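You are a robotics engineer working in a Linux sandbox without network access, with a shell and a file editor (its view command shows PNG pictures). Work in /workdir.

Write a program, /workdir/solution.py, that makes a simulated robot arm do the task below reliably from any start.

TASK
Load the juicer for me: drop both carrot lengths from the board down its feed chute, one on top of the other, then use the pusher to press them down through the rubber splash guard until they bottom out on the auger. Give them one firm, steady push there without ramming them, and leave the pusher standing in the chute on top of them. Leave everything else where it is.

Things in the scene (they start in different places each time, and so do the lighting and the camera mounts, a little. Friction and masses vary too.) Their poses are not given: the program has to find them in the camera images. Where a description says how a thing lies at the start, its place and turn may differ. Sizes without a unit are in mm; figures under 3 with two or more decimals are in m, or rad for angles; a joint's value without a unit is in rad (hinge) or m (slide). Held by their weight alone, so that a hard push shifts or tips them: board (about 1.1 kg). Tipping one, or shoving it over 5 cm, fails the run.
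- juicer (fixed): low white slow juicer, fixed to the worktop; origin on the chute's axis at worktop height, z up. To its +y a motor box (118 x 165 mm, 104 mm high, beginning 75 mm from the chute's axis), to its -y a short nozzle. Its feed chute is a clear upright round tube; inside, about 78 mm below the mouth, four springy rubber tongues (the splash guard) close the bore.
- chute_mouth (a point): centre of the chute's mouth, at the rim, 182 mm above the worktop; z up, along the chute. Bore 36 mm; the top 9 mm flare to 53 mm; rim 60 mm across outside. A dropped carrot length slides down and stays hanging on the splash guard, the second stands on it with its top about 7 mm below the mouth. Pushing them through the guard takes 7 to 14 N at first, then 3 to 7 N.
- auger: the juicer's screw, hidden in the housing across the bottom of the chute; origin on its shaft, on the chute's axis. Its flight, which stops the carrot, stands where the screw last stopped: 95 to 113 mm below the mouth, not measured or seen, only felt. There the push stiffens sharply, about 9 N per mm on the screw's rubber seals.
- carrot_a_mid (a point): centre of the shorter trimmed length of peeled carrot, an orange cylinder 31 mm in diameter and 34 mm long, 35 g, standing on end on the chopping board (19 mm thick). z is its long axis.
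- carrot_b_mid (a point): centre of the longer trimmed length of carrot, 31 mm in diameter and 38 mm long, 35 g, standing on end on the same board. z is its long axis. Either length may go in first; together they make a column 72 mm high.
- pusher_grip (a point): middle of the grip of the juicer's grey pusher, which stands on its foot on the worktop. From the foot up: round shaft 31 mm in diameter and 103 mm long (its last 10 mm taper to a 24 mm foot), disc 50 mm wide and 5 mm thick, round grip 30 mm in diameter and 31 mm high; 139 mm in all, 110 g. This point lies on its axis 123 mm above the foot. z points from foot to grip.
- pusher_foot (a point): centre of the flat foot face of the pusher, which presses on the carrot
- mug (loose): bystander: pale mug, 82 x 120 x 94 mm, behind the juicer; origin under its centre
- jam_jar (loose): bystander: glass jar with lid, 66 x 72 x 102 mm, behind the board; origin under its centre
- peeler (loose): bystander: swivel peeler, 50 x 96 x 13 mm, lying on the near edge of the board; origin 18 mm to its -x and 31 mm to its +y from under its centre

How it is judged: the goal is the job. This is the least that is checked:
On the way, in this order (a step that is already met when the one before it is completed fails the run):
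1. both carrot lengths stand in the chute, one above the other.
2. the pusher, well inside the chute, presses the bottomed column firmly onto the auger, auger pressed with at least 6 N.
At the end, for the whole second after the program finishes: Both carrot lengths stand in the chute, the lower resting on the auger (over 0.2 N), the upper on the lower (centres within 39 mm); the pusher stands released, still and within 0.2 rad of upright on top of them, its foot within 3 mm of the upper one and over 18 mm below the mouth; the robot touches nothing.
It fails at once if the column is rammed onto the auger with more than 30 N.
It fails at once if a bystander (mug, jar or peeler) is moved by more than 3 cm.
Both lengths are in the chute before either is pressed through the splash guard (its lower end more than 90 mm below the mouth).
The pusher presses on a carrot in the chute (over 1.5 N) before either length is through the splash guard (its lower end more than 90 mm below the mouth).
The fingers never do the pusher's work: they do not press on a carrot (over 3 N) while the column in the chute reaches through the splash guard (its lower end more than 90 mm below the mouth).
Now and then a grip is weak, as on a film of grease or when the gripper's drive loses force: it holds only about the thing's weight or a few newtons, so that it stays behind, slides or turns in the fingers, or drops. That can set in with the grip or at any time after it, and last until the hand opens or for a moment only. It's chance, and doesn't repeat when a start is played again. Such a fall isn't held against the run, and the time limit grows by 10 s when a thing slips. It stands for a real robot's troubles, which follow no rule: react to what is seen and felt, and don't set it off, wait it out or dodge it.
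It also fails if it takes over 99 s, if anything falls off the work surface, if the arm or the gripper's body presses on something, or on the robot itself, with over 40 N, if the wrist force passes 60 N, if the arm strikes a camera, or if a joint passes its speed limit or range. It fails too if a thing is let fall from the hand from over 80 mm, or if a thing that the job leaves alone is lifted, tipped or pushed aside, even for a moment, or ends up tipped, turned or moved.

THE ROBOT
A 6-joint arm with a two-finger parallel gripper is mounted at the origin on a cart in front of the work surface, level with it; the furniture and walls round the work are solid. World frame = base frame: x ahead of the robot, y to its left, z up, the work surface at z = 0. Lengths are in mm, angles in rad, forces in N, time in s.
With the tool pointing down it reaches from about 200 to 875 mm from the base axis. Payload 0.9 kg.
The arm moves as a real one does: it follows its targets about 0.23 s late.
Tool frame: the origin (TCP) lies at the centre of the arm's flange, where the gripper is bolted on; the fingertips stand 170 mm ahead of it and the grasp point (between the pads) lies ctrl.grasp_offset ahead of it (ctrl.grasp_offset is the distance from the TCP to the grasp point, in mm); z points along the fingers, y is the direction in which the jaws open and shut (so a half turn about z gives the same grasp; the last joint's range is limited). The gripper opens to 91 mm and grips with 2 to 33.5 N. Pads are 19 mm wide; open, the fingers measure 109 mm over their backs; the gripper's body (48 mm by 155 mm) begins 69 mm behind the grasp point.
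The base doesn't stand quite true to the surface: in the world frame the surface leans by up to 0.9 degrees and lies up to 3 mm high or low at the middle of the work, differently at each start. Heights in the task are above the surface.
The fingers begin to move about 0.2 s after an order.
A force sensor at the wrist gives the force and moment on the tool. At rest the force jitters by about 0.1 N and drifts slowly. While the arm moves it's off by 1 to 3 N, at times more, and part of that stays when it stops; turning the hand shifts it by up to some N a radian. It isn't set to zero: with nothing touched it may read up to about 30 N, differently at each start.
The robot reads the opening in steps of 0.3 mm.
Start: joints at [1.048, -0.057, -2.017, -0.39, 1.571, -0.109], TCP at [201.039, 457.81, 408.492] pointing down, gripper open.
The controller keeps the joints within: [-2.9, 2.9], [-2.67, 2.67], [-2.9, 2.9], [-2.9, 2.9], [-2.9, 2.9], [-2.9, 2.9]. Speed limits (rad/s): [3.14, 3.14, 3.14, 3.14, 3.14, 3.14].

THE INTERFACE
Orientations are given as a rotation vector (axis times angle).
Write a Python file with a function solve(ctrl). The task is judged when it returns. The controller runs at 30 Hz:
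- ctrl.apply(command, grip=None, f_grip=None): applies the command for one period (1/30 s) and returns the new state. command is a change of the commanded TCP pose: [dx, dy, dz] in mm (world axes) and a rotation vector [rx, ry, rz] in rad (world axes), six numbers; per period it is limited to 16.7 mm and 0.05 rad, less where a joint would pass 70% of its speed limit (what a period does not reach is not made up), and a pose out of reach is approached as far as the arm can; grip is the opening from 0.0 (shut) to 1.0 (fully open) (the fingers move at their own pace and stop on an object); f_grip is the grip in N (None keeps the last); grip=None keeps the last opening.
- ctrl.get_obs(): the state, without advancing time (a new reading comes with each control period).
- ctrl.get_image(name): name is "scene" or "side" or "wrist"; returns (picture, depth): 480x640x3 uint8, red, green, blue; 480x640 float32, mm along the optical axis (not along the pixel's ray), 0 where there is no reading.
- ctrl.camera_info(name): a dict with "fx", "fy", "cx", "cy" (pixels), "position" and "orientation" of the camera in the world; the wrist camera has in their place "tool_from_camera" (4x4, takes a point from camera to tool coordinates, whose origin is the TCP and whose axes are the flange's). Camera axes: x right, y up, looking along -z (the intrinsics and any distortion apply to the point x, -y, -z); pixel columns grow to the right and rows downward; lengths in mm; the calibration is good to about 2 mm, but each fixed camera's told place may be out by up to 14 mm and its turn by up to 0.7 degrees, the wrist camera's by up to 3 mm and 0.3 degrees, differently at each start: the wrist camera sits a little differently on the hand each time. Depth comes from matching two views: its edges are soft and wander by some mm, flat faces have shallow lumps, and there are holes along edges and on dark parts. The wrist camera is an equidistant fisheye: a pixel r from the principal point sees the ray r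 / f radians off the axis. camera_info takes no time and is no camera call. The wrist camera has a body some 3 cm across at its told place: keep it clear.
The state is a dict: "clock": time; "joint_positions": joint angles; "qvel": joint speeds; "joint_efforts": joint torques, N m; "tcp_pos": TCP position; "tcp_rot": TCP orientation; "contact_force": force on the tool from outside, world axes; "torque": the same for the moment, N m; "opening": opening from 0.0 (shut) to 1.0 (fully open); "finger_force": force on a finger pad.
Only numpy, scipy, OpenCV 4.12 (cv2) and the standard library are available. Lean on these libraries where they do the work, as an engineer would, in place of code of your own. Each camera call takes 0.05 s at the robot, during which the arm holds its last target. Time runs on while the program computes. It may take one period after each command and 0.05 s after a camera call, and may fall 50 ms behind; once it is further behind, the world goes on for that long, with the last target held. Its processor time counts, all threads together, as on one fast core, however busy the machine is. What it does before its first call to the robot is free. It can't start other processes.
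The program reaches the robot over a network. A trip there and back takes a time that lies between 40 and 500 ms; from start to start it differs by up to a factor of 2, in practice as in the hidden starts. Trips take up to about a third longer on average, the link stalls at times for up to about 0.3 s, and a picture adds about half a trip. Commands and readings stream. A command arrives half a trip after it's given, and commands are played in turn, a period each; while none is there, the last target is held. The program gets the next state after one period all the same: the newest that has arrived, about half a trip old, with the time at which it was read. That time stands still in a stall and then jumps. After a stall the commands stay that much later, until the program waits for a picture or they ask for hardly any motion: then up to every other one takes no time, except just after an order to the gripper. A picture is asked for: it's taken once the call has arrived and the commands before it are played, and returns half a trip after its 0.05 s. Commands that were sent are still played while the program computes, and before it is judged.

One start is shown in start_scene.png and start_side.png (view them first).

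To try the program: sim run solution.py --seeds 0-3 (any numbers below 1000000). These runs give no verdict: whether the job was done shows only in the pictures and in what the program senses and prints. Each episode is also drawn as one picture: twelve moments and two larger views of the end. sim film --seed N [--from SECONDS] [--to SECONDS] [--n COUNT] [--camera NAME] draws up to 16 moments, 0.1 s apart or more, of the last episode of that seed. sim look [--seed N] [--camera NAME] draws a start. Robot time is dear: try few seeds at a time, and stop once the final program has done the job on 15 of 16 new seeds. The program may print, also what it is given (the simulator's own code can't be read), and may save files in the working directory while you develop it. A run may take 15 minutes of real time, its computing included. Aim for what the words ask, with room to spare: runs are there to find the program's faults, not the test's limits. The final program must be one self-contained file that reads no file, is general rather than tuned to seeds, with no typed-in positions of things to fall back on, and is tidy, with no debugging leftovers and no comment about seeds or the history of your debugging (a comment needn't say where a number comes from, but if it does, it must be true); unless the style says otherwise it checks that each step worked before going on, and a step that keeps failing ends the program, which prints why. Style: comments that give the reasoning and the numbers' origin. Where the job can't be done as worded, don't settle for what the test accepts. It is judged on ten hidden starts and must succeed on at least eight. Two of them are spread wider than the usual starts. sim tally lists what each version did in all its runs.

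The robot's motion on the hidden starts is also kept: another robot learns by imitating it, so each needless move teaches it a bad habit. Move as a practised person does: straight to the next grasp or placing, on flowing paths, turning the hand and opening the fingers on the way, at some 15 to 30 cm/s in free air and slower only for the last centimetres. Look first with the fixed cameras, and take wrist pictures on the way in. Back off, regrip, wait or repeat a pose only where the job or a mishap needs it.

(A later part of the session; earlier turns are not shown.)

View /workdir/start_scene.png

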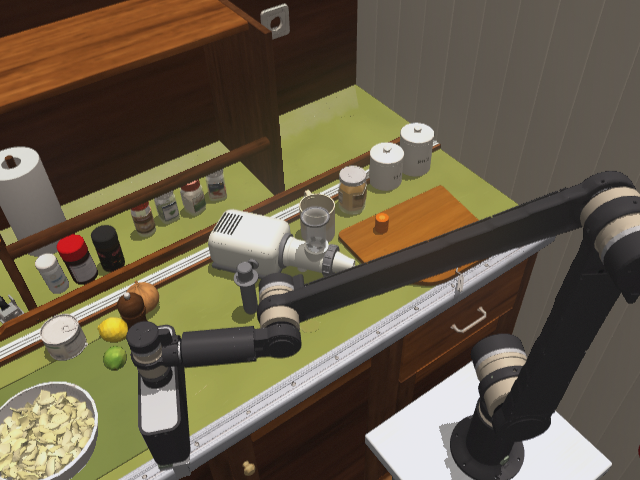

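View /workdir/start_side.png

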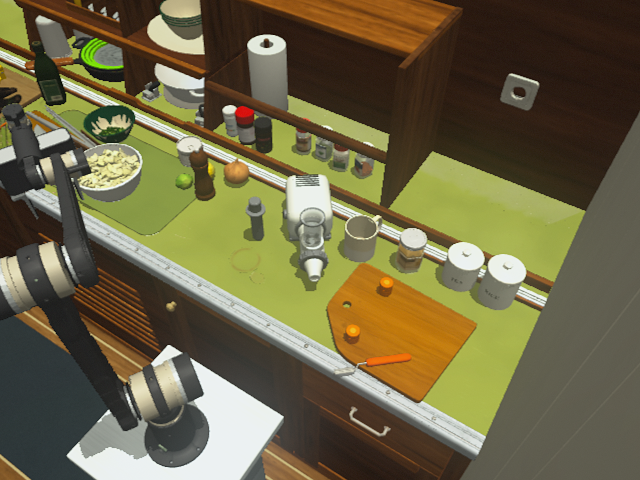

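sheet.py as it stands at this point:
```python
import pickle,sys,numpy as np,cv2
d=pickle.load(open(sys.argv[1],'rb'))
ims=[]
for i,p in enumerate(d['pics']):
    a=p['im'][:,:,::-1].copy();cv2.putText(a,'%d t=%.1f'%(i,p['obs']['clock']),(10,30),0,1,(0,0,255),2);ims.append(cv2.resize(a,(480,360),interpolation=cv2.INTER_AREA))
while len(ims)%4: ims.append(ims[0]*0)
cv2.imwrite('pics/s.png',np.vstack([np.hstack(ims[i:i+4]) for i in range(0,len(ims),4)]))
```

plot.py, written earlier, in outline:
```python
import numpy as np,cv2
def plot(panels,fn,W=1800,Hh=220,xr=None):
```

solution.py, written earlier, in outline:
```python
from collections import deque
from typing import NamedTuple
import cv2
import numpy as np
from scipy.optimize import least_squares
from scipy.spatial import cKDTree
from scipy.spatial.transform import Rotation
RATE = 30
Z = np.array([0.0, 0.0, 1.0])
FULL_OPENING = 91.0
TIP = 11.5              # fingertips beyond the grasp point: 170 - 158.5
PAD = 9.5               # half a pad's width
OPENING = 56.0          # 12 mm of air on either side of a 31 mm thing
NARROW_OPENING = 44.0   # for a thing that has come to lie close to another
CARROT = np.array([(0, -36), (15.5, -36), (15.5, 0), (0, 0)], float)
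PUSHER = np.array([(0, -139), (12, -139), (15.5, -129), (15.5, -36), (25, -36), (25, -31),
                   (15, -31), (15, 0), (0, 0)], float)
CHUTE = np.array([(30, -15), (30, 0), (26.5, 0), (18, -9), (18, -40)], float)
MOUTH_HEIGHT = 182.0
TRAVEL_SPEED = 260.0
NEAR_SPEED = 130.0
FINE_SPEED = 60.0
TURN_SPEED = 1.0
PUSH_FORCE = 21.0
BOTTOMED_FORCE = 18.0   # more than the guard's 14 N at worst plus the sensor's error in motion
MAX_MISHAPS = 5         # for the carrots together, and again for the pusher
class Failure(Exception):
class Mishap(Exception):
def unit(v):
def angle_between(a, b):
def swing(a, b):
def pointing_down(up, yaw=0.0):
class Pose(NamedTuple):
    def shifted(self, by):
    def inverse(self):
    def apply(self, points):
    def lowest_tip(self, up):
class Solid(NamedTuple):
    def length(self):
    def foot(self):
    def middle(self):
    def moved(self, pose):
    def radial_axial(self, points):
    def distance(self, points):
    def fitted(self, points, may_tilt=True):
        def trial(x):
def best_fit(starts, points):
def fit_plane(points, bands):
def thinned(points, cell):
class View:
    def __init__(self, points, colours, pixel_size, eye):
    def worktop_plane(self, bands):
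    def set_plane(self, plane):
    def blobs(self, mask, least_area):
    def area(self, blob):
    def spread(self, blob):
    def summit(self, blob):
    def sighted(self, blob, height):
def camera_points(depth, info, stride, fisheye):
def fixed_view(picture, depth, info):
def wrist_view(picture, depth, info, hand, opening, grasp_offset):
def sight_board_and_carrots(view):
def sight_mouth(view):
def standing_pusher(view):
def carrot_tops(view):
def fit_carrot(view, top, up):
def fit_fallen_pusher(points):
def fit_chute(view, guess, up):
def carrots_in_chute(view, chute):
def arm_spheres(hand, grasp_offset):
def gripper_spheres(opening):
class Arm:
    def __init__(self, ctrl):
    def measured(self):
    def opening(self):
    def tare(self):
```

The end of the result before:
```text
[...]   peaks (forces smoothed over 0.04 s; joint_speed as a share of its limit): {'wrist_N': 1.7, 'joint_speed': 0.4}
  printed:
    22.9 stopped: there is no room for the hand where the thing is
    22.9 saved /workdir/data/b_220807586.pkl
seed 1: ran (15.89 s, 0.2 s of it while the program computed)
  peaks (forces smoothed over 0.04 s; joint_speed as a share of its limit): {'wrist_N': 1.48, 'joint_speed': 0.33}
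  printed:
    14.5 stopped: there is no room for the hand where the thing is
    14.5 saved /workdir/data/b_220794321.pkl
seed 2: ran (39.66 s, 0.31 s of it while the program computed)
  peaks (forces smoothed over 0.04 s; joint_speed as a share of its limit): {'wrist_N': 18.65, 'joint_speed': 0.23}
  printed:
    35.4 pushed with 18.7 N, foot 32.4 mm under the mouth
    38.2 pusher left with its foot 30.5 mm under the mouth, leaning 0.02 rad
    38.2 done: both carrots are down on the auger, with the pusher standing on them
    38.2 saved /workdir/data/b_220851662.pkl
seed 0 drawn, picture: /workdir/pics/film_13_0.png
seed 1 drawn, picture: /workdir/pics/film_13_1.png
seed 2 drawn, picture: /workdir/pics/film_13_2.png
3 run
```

```bash
cd /workdir; python3 plot.py data/b_220851662.pkl; python3 sheet.py data/b_220794321.pkl
cat > replay.py <<'E'
# feeds a recorded run back into the solution (valid as long as the commands stay the same)
import pickle,sys,numpy as np
class Replay:
    grasp_offset=158.5
    def __init__(s,f):
        d=pickle.load(open(f,'rb'));s.L=d['log'];s.P=d['pics'];s.i=0;s.j=0;s.o=s.P[0]['before']
    def get_obs(s): return s.o
    def apply(s,c,grip=None,f_grip=None):
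        s.o=s.L[s.i][3];s.i+=1;return s.o
    def get_image(s,n):
        p=s.P[s.j];s.j+=1;s.o=p['obs'];s.i=p['i'];s.cur=p;return p['im'],p['z']
    def camera_info(s,n): return s.cur['info']
E
cat > dbg.py <<'E'
from replay import *
import solution as S
np.set_printoptions(precision=1,suppress=True,linewidth=200)
o=S.Job.clearance
def cl(self,hand,opening,obs):
    r=o(self,hand,opening,obs);sp=self.spheres(hand,opening)
    if sp is not None:
        d,i=obs.query(sp[:,:3]);k=(d-sp[:,3]).argmin();print('room %.1f'%r,hand.pos,opening,k,sp[k],obs.data[i[k]])
    else: print('awkward',hand.pos)
    return r
S.Job.clearance=cl
S.solve(Replay(sys.argv[1]))
E
python3 dbg.py data/b_220794321.pkl | head -40;python3 dbg.py data/b_220807586.pkl | head -40
```

View /workdir/pics/p.png

View /workdir/pics/film_13_2.png

```text
room -18.7 [ 464.8 -162.    48.2] 56.0 24 [ 466.2 -190.3  137.1   29. ] [ 466.7 -200.3  139.5]
room -15.4 [ 464.8 -162.    48.2] 56.0 24 [ 458.9 -189.4  137.2   29. ] [ 466.7 -200.3  139.5]
room -16.0 [ 464.8 -162.    48.2] 56.0 24 [ 473.4 -189.3  137.    29. ] [ 466.7 -200.3  139.5]
room -8.9 [ 464.8 -162.    48.2] 56.0 24 [ 452.2 -186.6  137.3   29. ] [ 466.7 -200.3  139.5]
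room -9.6 [ 464.8 -162.    48.2] 56.0 24 [ 480.2 -186.6  136.9   29. ] [ 466.7 -200.3  139.5]
room -1.6 [ 464.8 -162.    48.2] 56.0 24 [ 446.4 -182.1  137.4   29. ] [ 466.7 -200.3  139.5]
room -2.4 [ 464.8 -162.    48.2] 56.0 24 [ 486.  -182.1  136.8   29. ] [ 466.7 -200.3  139.5]
room 5.6 [ 464.8 -162.    48.2] 56.0 24 [ 441.9 -176.3  137.5   29. ] [ 466.7 -200.3  139.5]
room 4.8 [ 464.8 -162.    48.2] 56.0 24 [ 490.4 -176.3  136.7   29. ] [ 466.7 -200.3  139.5]
room 8.4 [ 464.8 -162.    48.2] 56.0 10 [ 432.  -165.5   41.7    5.5] [ 440.  -161.6   30.9]
room 7.8 [ 464.8 -162.    48.2] 56.0 2 [ 432.  -158.4   41.7    5.5] [ 440.  -157.7   31.1]
room 7.7 [ 464.8 -162.    48.2] 56.0 10 [ 432.2 -157.    41.7    5.5] [ 440.  -157.7   31.1]
room 7.7 [ 464.8 -162.    48.2] 56.0 5 [ 432.2 -157.    41.7    5.5] [ 440.  -157.7   31.1]
room -18.7 [ 464.8 -162.    48.2] 44.0 24 [ 466.2 -190.3  137.1   29. ] [ 466.7 -200.3  139.5]
room -15.4 [ 464.8 -162.    48.2] 44.0 24 [ 458.9 -189.4  137.2   29. ] [ 466.7 -200.3  139.5]
room -16.0 [ 464.8 -162.    48.2] 44.0 24 [ 473.4 -189.3  137.    29. ] [ 466.7 -200.3  139.5]
room -8.9 [ 464.8 -162.    48.2] 44.0 24 [ 452.2 -186.6  137.3   29. ] [ 466.7 -200.3  139.5]
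room -9.6 [ 464.8 -162.    48.2] 44.0 24 [ 480.2 -186.6  136.9   29. ] [ 466.7 -200.3  139.5]
room -1.6 [ 464.8 -162.    48.2] 44.0 24 [ 446.4 -182.1  137.4   29. ] [ 466.7 -200.3  139.5]
room -2.4 [ 464.8 -162.    48.2] 44.0 24 [ 486.  -182.1  136.8   29. ] [ 466.7 -200.3  139.5]
room 5.6 [ 464.8 -162.    48.2] 44.0 24 [ 441.9 -176.3  137.5   29. ] [ 466.7 -200.3  139.5]
room 4.8 [ 464.8 -162.    48.2] 44.0 24 [ 490.4 -176.3  136.7   29. ] [ 466.7 -200.3  139.5]
room 5.7 [ 464.8 -162.    48.2] 44.0 10 [ 437.8 -164.    41.6    5.5] [ 440.  -161.6   30.9]
room 5.4 [ 464.8 -162.    48.2] 44.0 2 [ 437.8 -159.9   41.6    5.5] [ 440.  -157.7   31.1]
room 5.2 [ 464.8 -162.    48.2] 44.0 10 [ 438.2 -157.    41.6    5.5] [ 440.  -157.7   31.1]
room 5.2 [ 464.8 -162.    48.2] 44.0 5 [ 438.2 -157.    41.6    5.5] [ 440.  -157.7   31.1]
room -23.1 [ 528.3 -305.1   42.4] 56.0 24 [ 529.6 -333.4  131.3   29. ] [ 533.1 -328.9  130.2]
room -23.7 [ 528.3 -305.1   42.4] 56.0 24 [ 536.8 -332.4  131.2   29. ] [ 533.1 -328.9  130.2]
room -23.1 [ 528.3 -305.1   42.4] 56.0 24 [ 522.3 -332.4  131.4   29. ] [ 521.4 -328.9  136.1]
room -18.5 [ 528.3 -305.1   42.4] 56.0 24 [ 543.6 -329.6  131.1   29. ] [ 533.1 -328.9  130.2]
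room -21.6 [ 528.3 -305.1   42.4] 56.0 24 [ 515.6 -329.6  131.5   29. ] [ 521.4 -328.9  136.1]
room -12.3 [ 528.3 -305.1   42.4] 56.0 24 [ 549.4 -325.2  131.    29. ] [ 533.1 -328.9  130.2]
room -16.0 [ 528.3 -305.1   42.4] 56.0 24 [ 509.8 -325.2  131.6   29. ] [ 521.4 -328.9  136.1]
room -6.2 [ 528.3 -305.1   42.4] 56.0 24 [ 553.8 -319.4  131.    29. ] [ 533.1 -328.9  130.2]
room -9.8 [ 528.3 -305.1   42.4] 56.0 24 [ 505.3 -319.4  131.7   29. ] [ 521.4 -328.9  136.1]
room -5.2 [ 528.3 -305.1   42.4] 56.0 22 [ 529.6 -305.4  131.4   29. ] [ 533.1 -328.9  130.2]
room -5.2 [ 528.3 -305.1   42.4] 56.0 22 [ 529.6 -305.4  131.4   29. ] [ 533.1 -328.9  130.2]
room -5.2 [ 528.3 -305.1   42.4] 56.0 22 [ 529.6 -305.4  131.4   29. ] [ 533.1 -328.9  130.2]
room -5.2 [ 528.3 -305.1   42.4] 56.0 22 [ 529.6 -305.4  131.4   29. ] [ 533.1 -328.9  130.2]
room -23.1 [ 528.3 -305.1   42.4] 44.0 24 [ 529.6 -333.4  131.3   29. ] [ 533.1 -328.9  130.2]
room 18.9 [ 461.6 -202.8   45.4] 56.0 2 [ 456.5 -170.2   38.9    5.5] [ 444.4 -185.2   23.8]
room -22.3 [ 542.6 -361.5   47.9] 56.0 20 [ 542.9 -334.7  137.3   29. ] [ 543.  -331.1  142.9]
room -18.7 [ 542.6 -361.5   47.9] 56.0 20 [ 535.6 -335.7  137.3   29. ] [ 543.  -331.1  142.9]
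room -20.1 [ 542.6 -361.5   47.9] 56.0 20 [ 550.1 -335.7  137.2   29. ] [ 544.7 -331.3  142.9]
room -12.1 [ 542.6 -361.5   47.9] 56.0 20 [ 528.9 -338.5  137.3   29. ] [ 543.  -331.1  142.9]
room -14.0 [ 542.6 -361.5   47.9] 56.0 20 [ 556.9 -338.5  137.2   29. ] [ 546.9 -331.7  146.2]
room -5.2 [ 542.6 -361.5   47.9] 56.0 20 [ 523.1 -342.9  137.2   29. ] [ 543.  -331.1  142.9]
room -7.6 [ 542.6 -361.5   47.9] 56.0 20 [ 562.7 -342.9  137.1   29. ] [ 546.9 -331.7  146.2]
room 1.6 [ 542.6 -361.5   47.9] 56.0 20 [ 518.6 -348.7  137.1   29. ] [ 543.  -331.1  142.9]
room -1.0 [ 542.6 -361.5   47.9] 56.0 20 [ 567.1 -348.7  137.    29. ] [ 546.9 -331.7  146.2]
room 3.0 [ 542.6 -361.5   47.9] 56.0 22 [ 542.9 -362.7  136.9   29. ] [ 544.7 -331.3  142.9]
room 3.0 [ 542.6 -361.5   47.9] 56.0 22 [ 542.9 -362.7  136.9   29. ] [ 544.7 -331.3  142.9]
room 3.0 [ 542.6 -361.5   47.9] 56.0 22 [ 542.9 -362.7  136.9   29. ] [ 544.7 -331.3  142.9]
room 3.0 [ 542.6 -361.5   47.9] 56.0 22 [ 542.9 -362.7  136.9   29. ] [ 544.7 -331.3  142.9]
room -22.3 [ 542.6 -361.5   47.9] 44.0 20 [ 542.9 -334.7  137.3   29. ] [ 543.  -331.1  142.9]
room -18.7 [ 542.6 -361.5   47.9] 44.0 20 [ 535.6 -335.7  137.3   29. ] [ 543.  -331.1  142.9]
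room -20.1 [ 542.6 -361.5   47.9] 44.0 20 [ 550.1 -335.7  137.2   29. ] [ 544.7 -331.3  142.9]
room -12.1 [ 542.6 -361.5   47.9] 44.0 20 [ 528.9 -338.5  137.3   29. ] [ 543.  -331.1  142.9]
room -14.0 [ 542.6 -361.5   47.9] 44.0 20 [ 556.9 -338.5  137.2   29. ] [ 546.9 -331.7  146.2]
room -5.2 [ 542.6 -361.5   47.9] 44.0 20 [ 523.1 -342.9  137.2   29. ] [ 543.  -331.1  142.9]
room -7.6 [ 542.6 -361.5   47.9] 44.0 20 [ 562.7 -342.9  137.1   29. ] [ 546.9 -331.7  146.2]
room 1.6 [ 542.6 -361.5   47.9] 44.0 20 [ 518.6 -348.7  137.1   29. ] [ 543.  -331.1  142.9]
room -1.0 [ 542.6 -361.5   47.9] 44.0 20 [ 567.1 -348.7  137.    29. ] [ 546.9 -331.7  146.2]
room 2.4 [ 542.6 -361.5   47.9] 44.0 2 [ 515.7 -359.3   41.     5.5] [ 518.3 -362.7   34.3]
room 1.7 [ 542.6 -361.5   47.9] 44.0 10 [ 515.7 -363.4   40.9    5.5] [ 518.3 -362.7   34.3]
room 2.4 [ 542.6 -361.5   47.9] 44.0 2 [ 516.1 -366.4   40.9    5.5] [ 517.9 -365.2   33.3]
room 2.4 [ 542.6 -361.5   47.9] 44.0 13 [ 516.1 -366.4   40.9    5.5] [ 517.9 -365.2   33.3]
room -4.8 [516.5 157.7 129.7] 56.0 21 [516.9 183.9 260.   29. ] [506.8 174.8 240. ]
room -1.3 [516.5 157.7 129.7] 56.0 21 [524.1 183.  260.   29. ] [506.8 174.8 240. ]
room -7.2 [516.5 157.7 129.7] 56.0 21 [509.6 183.  260.   29. ] [506.8 174.8 240. ]
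room 0.1 [516.5 157.7 129.7] 56.0 23 [516.9 155.9 259.6  29. ] [506.8 174.8 240. ]
room -7.9 [516.5 157.7 129.7] 56.0 21 [502.9 180.2 260.   29. ] [506.8 174.8 240. ]
room 0.1 [516.5 157.7 129.7] 56.0 23 [516.9 155.9 259.6  29. ] [506.8 174.8 240. ]
room -6.7 [516.5 157.7 129.7] 56.0 21 [497.1 175.7 260.   29. ] [506.8 174.8 240. ]
room 0.1 [516.5 157.7 129.7] 56.0 23 [516.9 155.9 259.6  29. ] [506.8 174.8 240. ]
room -4.0 [516.5 157.7 129.7] 56.0 21 [492.6 169.9 259.9  29. ] [506.8 174.8 240. ]
room 0.1 [516.5 157.7 129.7] 56.0 23 [516.9 155.9 259.6  29. ] [506.8 174.8 240. ]
room -0.4 [516.5 157.7 129.7] 56.0 21 [489.8 163.2 259.8  29. ] [506.8 174.8 240. ]
room 0.1 [516.5 157.7 129.7] 56.0 23 [516.9 155.9 259.6  29. ] [506.8 174.8 240. ]
room 0.1 [516.5 157.7 129.7] 56.0 23 [516.9 155.9 259.6  29. ] [506.8 174.8 240. ]
```

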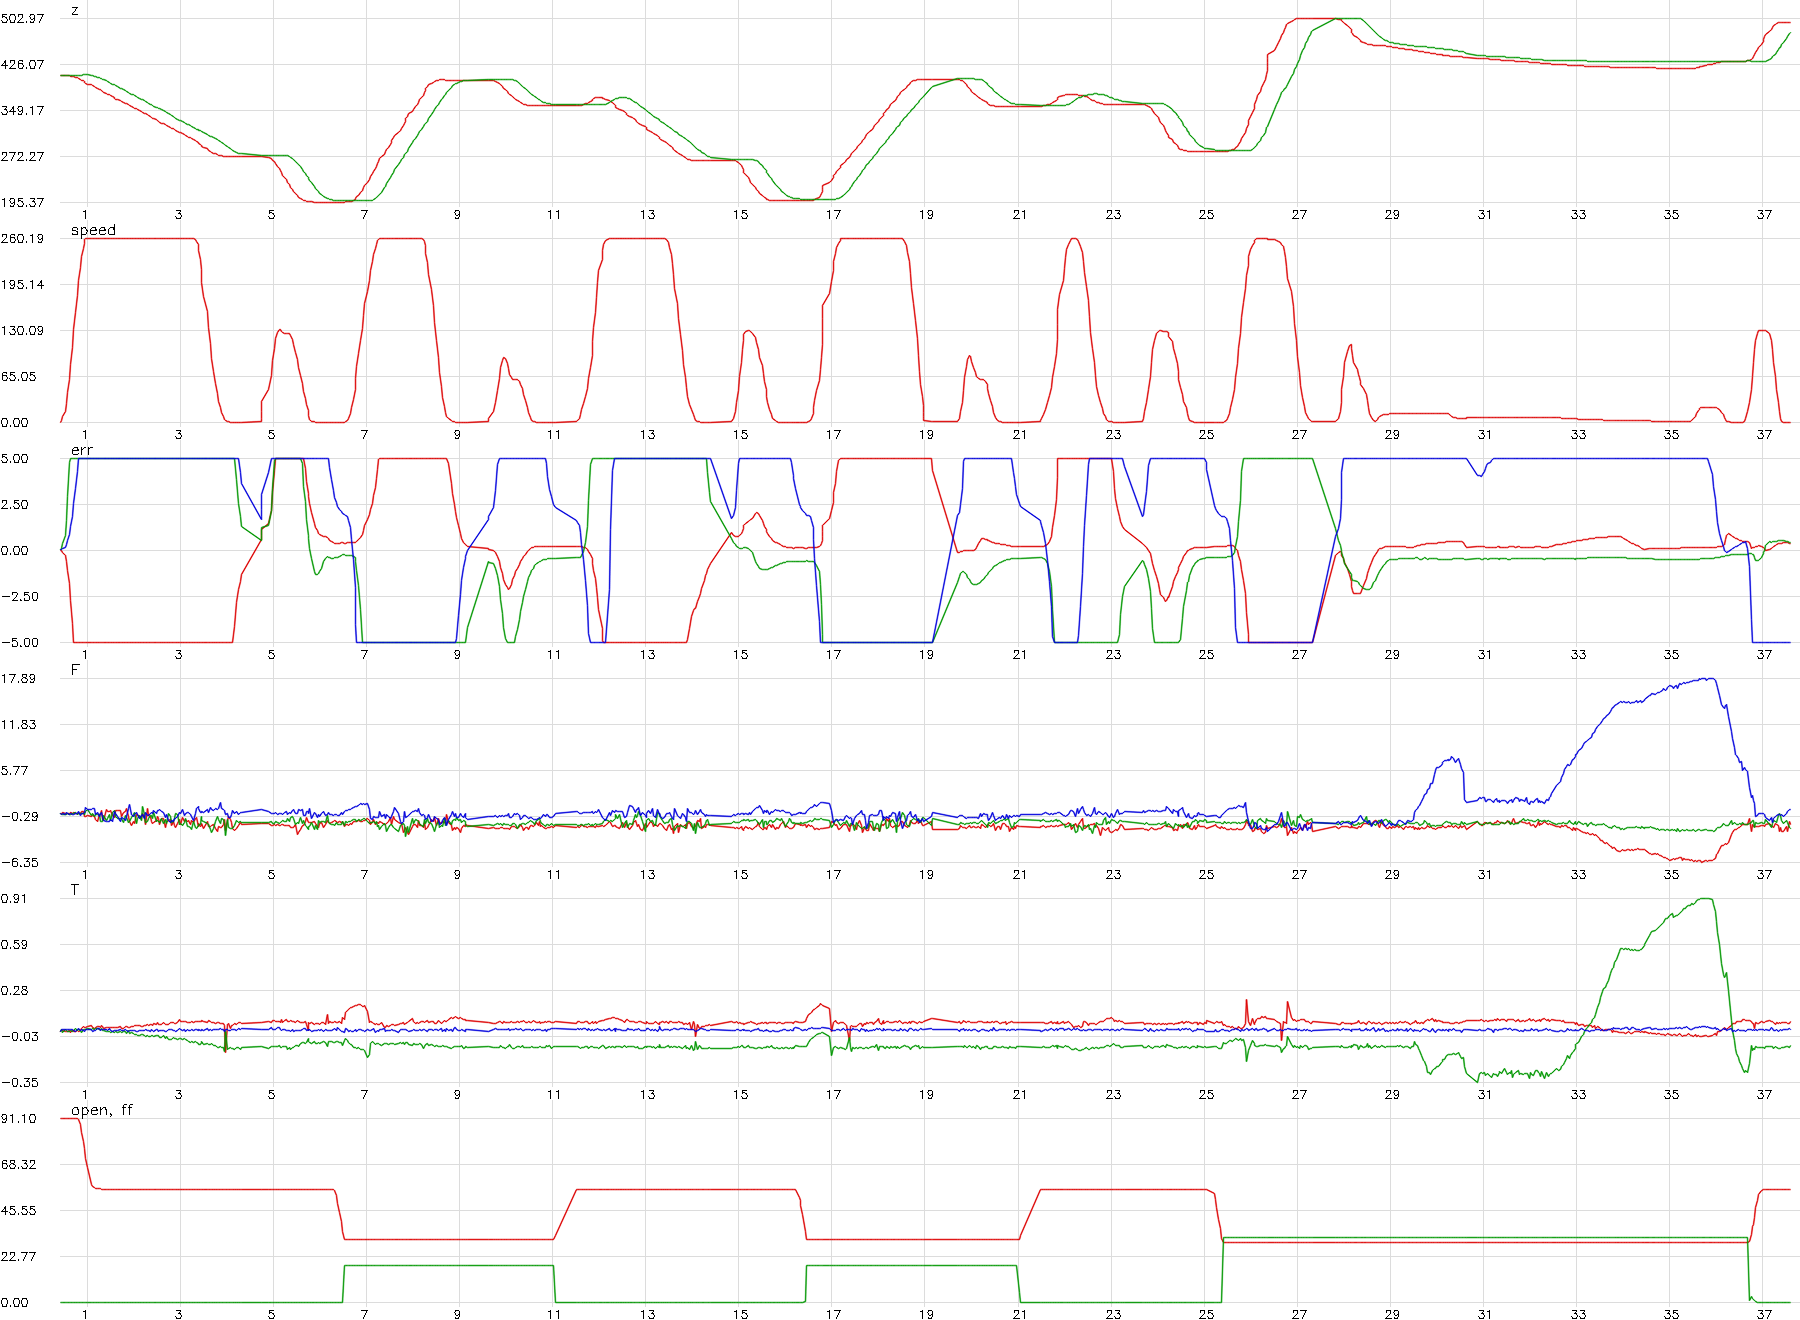

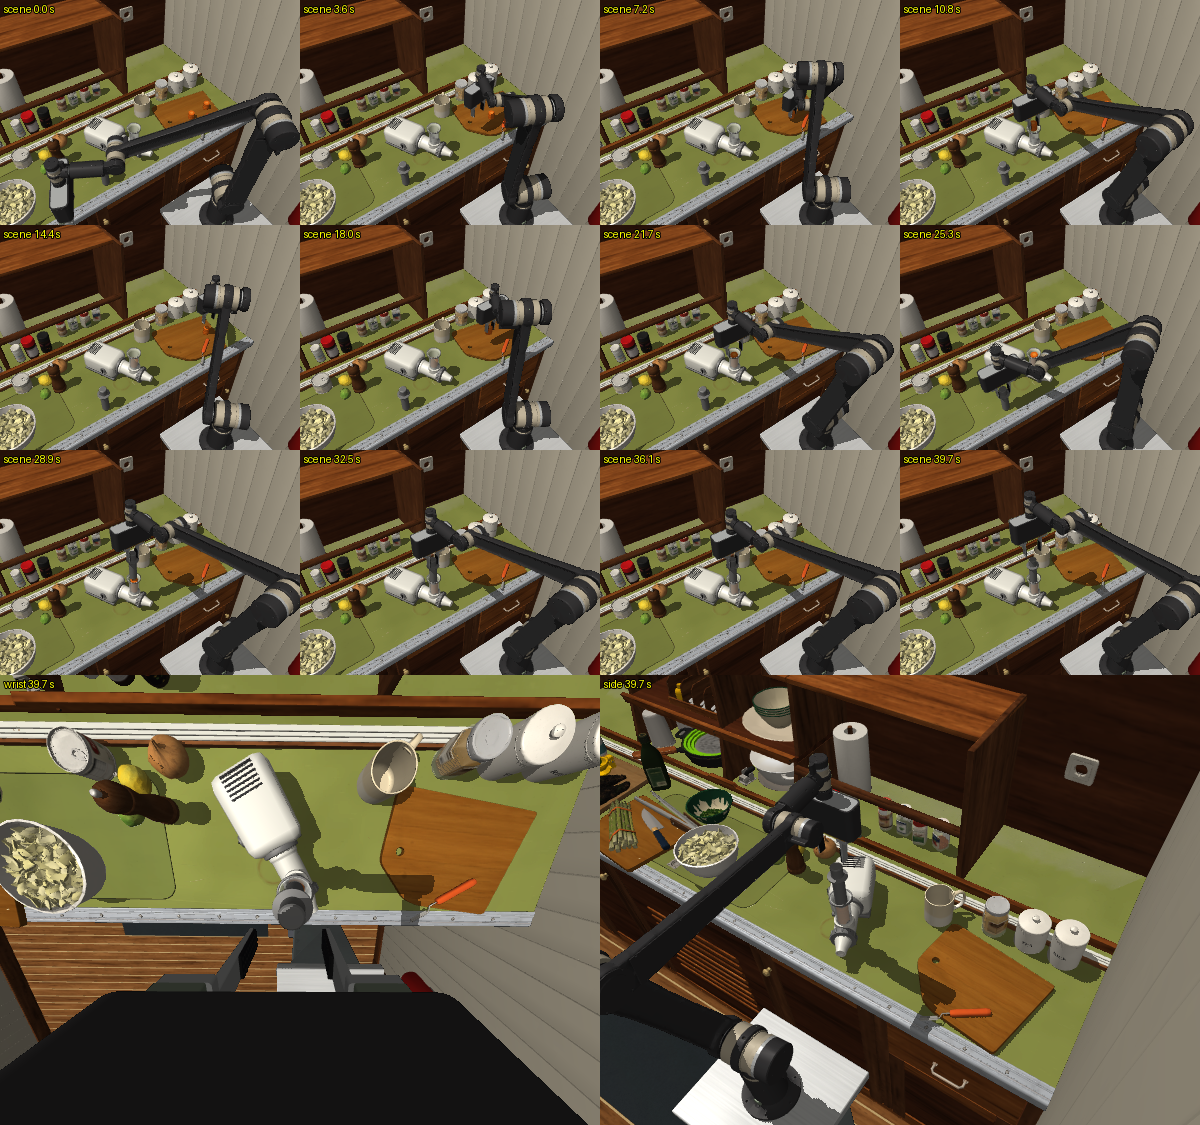

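```bash
cd /workdir; cat > pushlog.py <<'E'
from plot import *
import sys
from scipy.spatial.transform import Rotation as R
np.set_printoptions(precision=1,suppress=True,linewidth=200)
d,A=arrays(sys.argv[1]);t=A['clock'];t0,t1=float(sys.argv[2]),float(sys.argv[3])
k=np.flatnonzero((t>t0)&(t<t1));i0=k[0];r=R.from_rotvec(A['tcp_rot']);foot=A['tcp_pos']+r.apply([0,0,281.]);g=A['tcp_pos']+r.apply([0,0,158.5])
print('t cmdz dtcp dfoot drot(mrad) F T dq')
for i in k[::int(sys.argv[4]) if len(sys.argv)>4 else 7]: print('%.2f %.1f'%(t[i],A['cmd'][i,2]-A['cmd'][i0,2]),A['tcp_pos'][i]-A['tcp_pos'][i0],foot[i]-foot[i0],(r[i]*r[i0].inv()).as_rotvec()*1000,A['contact_force'][i]-A['contact_force'][i0],(A['torque'][i]-A['torque'][i0])*10,'%.1f %.1f'%(A['opening'][i]*91,A['finger_force'][i]))
E
python3 pushlog.py data/b_220851662.pkl 29.1 37.5 6
```

```text
t cmdz dtcp dfoot drot(mrad) F T dq
29.12 0.0 [0. 0. 0.] [0. 0. 0.] [0. 0. 0.] [0. 0. 0.] [0. 0. 0.] 29.3 32.0
29.32 -2.4 [-0.   0.1 -2.2] [ 0.  -0.1 -2.2] [-0.7 -0.2  0.1] [-0.1  0.2 -0.1] [ 0.1 -0.  -0. ] 29.3 32.0
29.52 -4.8 [ 0.   0.1 -4.3] [ 0.2 -0.  -4.3] [-0.5 -0.7  0.1] [-0.4  0.2  1.5] [-0.1  0.3  0. ] 29.3 32.0
29.71 -7.2 [ 0.1  0.1 -5.1] [ 1.3 -0.1 -5.1] [-0.8 -4.   0.1] [-0.3  0.2  3.6] [-0.1 -0.9  0.1] 29.3 32.0
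29.92 -9.6 [ 0.2  0.1 -7. ] [ 1.7  0.  -7. ] [-0.4 -5.3 -0.7] [-0.2  0.   5.4] [ 0.2 -1.6  0.1] 29.3 32.0
30.12 -12.0 [ 0.3  0.1 -8.9] [ 2.1  0.  -8.8] [-0.4 -6.6 -0.7] [-0.   0.1  8. ] [ 0. -1. -0.] 29.3 32.0
30.29 -14.3 [  0.3   0.2 -10.5] [  2.5   0.  -10.5] [-0.5 -7.7 -0. ] [-0.1  0.4  8.5] [-0.1 -0.5  0.1] 29.3 32.0
30.50 -15.5 [  0.3   0.2 -13. ] [  2.4   0.1 -13. ] [-0.4 -7.6  0.1] [0.1 0.1 7.9] [-0.  -0.7 -0. ] 29.3 32.0
30.63 -16.5 [  0.    0.2 -17.3] [  0.2  -0.1 -17.3] [-1.  -0.6  0.4] [-0.4  0.1  2.8] [ 0.1 -1.8  0. ] 29.3 32.0
30.91 -17.7 [  0.    0.2 -20.5] [ -0.1  -0.  -20.5] [-1.   0.6  1.3] [0.4 0.1 3.5] [ 0.1 -1.8  0.1] 29.3 32.0
31.10 -18.9 [  0.    0.2 -21.1] [ -0.1  -0.1 -21.1] [-1.1  0.5  0.6] [0.4 0.2 3.2] [ 0.  -1.8  0.1] 29.3 32.0
31.31 -20.1 [  0.    0.2 -21.6] [  0.   -0.2 -21.7] [-1.5 -0.   0.3] [0.8 0.1 3. ] [ 0.2 -2.   0. ] 29.3 32.0
31.52 -21.4 [  0.    0.2 -22.8] [  0.   -0.2 -22.8] [-1.4  0.1 -0. ] [0.8 0.5 2.7] [ 0.2 -1.9  0.1] 29.3 32.0
31.68 -22.6 [  0.    0.3 -23.7] [  0.1  -0.1 -23.7] [-1.4 -0.1  0.2] [0.4 0.2 3.5] [ 0.  -1.7  0. ] 29.3 32.0
31.93 -23.8 [  0.    0.3 -25.2] [  0.   -0.1 -25.2] [-1.4  0.1 -0.2] [0.4 0.6 3.4] [ 0.1 -1.8 -0. ] 29.3 32.0
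32.12 -25.0 [  0.1   0.3 -26.3] [  0.1   0.  -26.3] [-1.1 -0.1 -0. ] [-0.1  0.4  3.2] [ 0.1 -1.6  0.1] 29.3 32.0
32.32 -26.3 [  0.    0.3 -27.7] [ -0.   -0.  -27.7] [-1.2  0.2  0.2] [0.6 0.7 2.7] [ 0.2 -2.2  0.1] 29.3 32.0
32.48 -27.5 [  0.1   0.3 -28.3] [  0.3   0.  -28.3] [-1.1 -0.8  0.3] [0.2 0.4 4. ] [ 0.2 -1.8  0. ] 29.3 32.0
32.72 -28.7 [  0.2   0.3 -28.7] [  1.2   0.1 -28.7] [-1.  -3.4  0.2] [0.  0.4 6.7] [ 0.1 -1.2 -0. ] 29.3 32.0
32.92 -29.7 [  0.3   0.4 -29. ] [  1.9   0.1 -29. ] [-0.9 -5.6  0.2] [-0.5  0.2  8.5] [-0.  -0.4 -0. ] 29.3 32.0
33.12 -30.5 [  0.4   0.4 -29.2] [  2.6   0.1 -29.2] [-1.  -7.9  0.2] [-0.6  0.3 10. ] [-0.2  0.7  0.1] 29.3 32.0
33.32 -31.3 [  0.5   0.4 -29.4] [  3.4   0.2 -29.4] [ -1.  -10.2   0.3] [-1.1  0.3 11.5] [-0.2  1.7 -0. ] 29.3 32.0
33.52 -31.9 [  0.6   0.5 -29.5] [  4.    0.1 -29.5] [ -1.1 -12.3   0.3] [-1.9  0.  13.3] [-0.4  3.4  0. ] 29.3 32.0
33.73 -32.5 [  0.6   0.5 -29.7] [  4.5   0.1 -29.7] [ -1.4 -13.9   0.4] [-2.6 -0.3 14.8] [-0.5  5.   0.1] 29.3 32.0
33.92 -32.9 [  0.6   0.5 -29.8] [  4.9  -0.  -29.8] [ -1.7 -15.4   0.4] [-3.3 -0.3 16. ] [-0.7  6.5  0.1] 29.3 32.0
34.12 -33.2 [  0.4   0.4 -29.9] [  5.1  -0.  -29.8] [ -1.6 -16.8   0.4] [-3.1 -0.3 16.2] [-0.6  6.7  0.1] 29.3 32.0
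34.32 -33.5 [  0.1   0.4 -29.9] [  5.2  -0.  -29.8] [ -1.5 -18.1   0.4] [-2.9 -0.3 16. ] [-0.7  6.5  0.1] 29.3 32.0
34.47 -33.8 [ -0.1   0.4 -29.9] [  5.3  -0.  -29.8] [ -1.5 -19.1   0.4] [-3.  -0.3 16.4] [-0.7  7.   0.1] 29.3 32.0
34.72 -34.1 [ -0.    0.4 -30. ] [  5.7  -0.1 -29.9] [ -1.7 -20.3   0.3] [-3.7 -0.5 17.1] [-0.8  8.   0.1] 29.3 32.0
34.91 -34.4 [ -0.    0.4 -30. ] [  5.9  -0.1 -30. ] [ -1.7 -21.    0.4] [-4.  -0.7 17.6] [-0.9  8.7  0.1] 29.3 32.0
35.12 -34.5 [ -0.    0.4 -30.1] [  6.   -0.2 -30.1] [ -1.9 -21.5   0.3] [-4.3 -0.6 18.1] [-0.9  8.9  0.1] 29.3 32.0
35.31 -34.7 [  0.    0.4 -30.2] [  6.2  -0.2 -30.1] [ -2.  -21.9   0.3] [-4.3 -0.6 18.6] [-0.9  9.5  0.2] 29.3 32.0
35.52 -34.6 [  0.    0.4 -30.2] [  6.3  -0.2 -30.1] [ -2.  -22.4   0.3] [-4.6 -0.5 18.9] [-1.   9.7  0.2] 29.3 32.0
35.67 -31.5 [  0.    0.4 -30.2] [  6.4  -0.2 -30.1] [ -2.  -22.7   0.3] [-4.4 -0.7 19.1] [-1.  10.1  0.2] 29.3 32.0
35.92 -27.5 [  0.    0.4 -30.2] [  6.4  -0.2 -30.1] [ -2.  -22.8   0.3] [-4.5 -0.7 19.2] [-0.9 10.1  0.1] 29.3 32.0
36.12 -23.8 [  0.1   0.4 -30.2] [  5.2  -0.2 -30.1] [ -2.  -18.4  -0.5] [-2.5 -0.1 15.7] [-0.6  5.7  0. ] 29.3 32.0
36.33 -23.1 [  0.7   0.5 -29.9] [  3.7   0.1 -29.9] [ -1.6 -10.8   0.3] [-1.1  0.6 12.2] [-0.3  1.8  0.1] 29.3 32.0
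36.51 -23.1 [  0.4   0.5 -29.6] [  1.6   0.1 -29.6] [-1.6 -4.1 -1.1] [-0.1  0.3  8.1] [ 0. -1.  0.] 29.3 32.0
36.72 -21.5 [  0.3   0.5 -29.2] [  0.5   0.2 -29.2] [-1.2 -0.9  0.3] [1.  0.2 4.9] [ 0.1 -1.2  0. ] 29.9 0.6
36.88 -3.6 [  0.   -0.1 -30.8] [ -1.3  -1.  -30.8] [-3.3  4.7 -1.7] [0.  0.2 1.1] [-0.1 -0.   0. ] 50.3 0.0
37.07 22.4 [ -0.3   0.5 -30.5] [ -2.   -0.4 -30.5] [-3.   6.3  0.1] [0.2 0.7 0.8] [0.  0.  0.1] 55.9 0.0
37.31 40.3 [  0.    0.5 -14.2] [ -0.6   0.  -14.2] [-1.8  2.3  0.8] [0.3 0.4 1.2] [-0.  -0.1  0. ] 55.9 0.0
```

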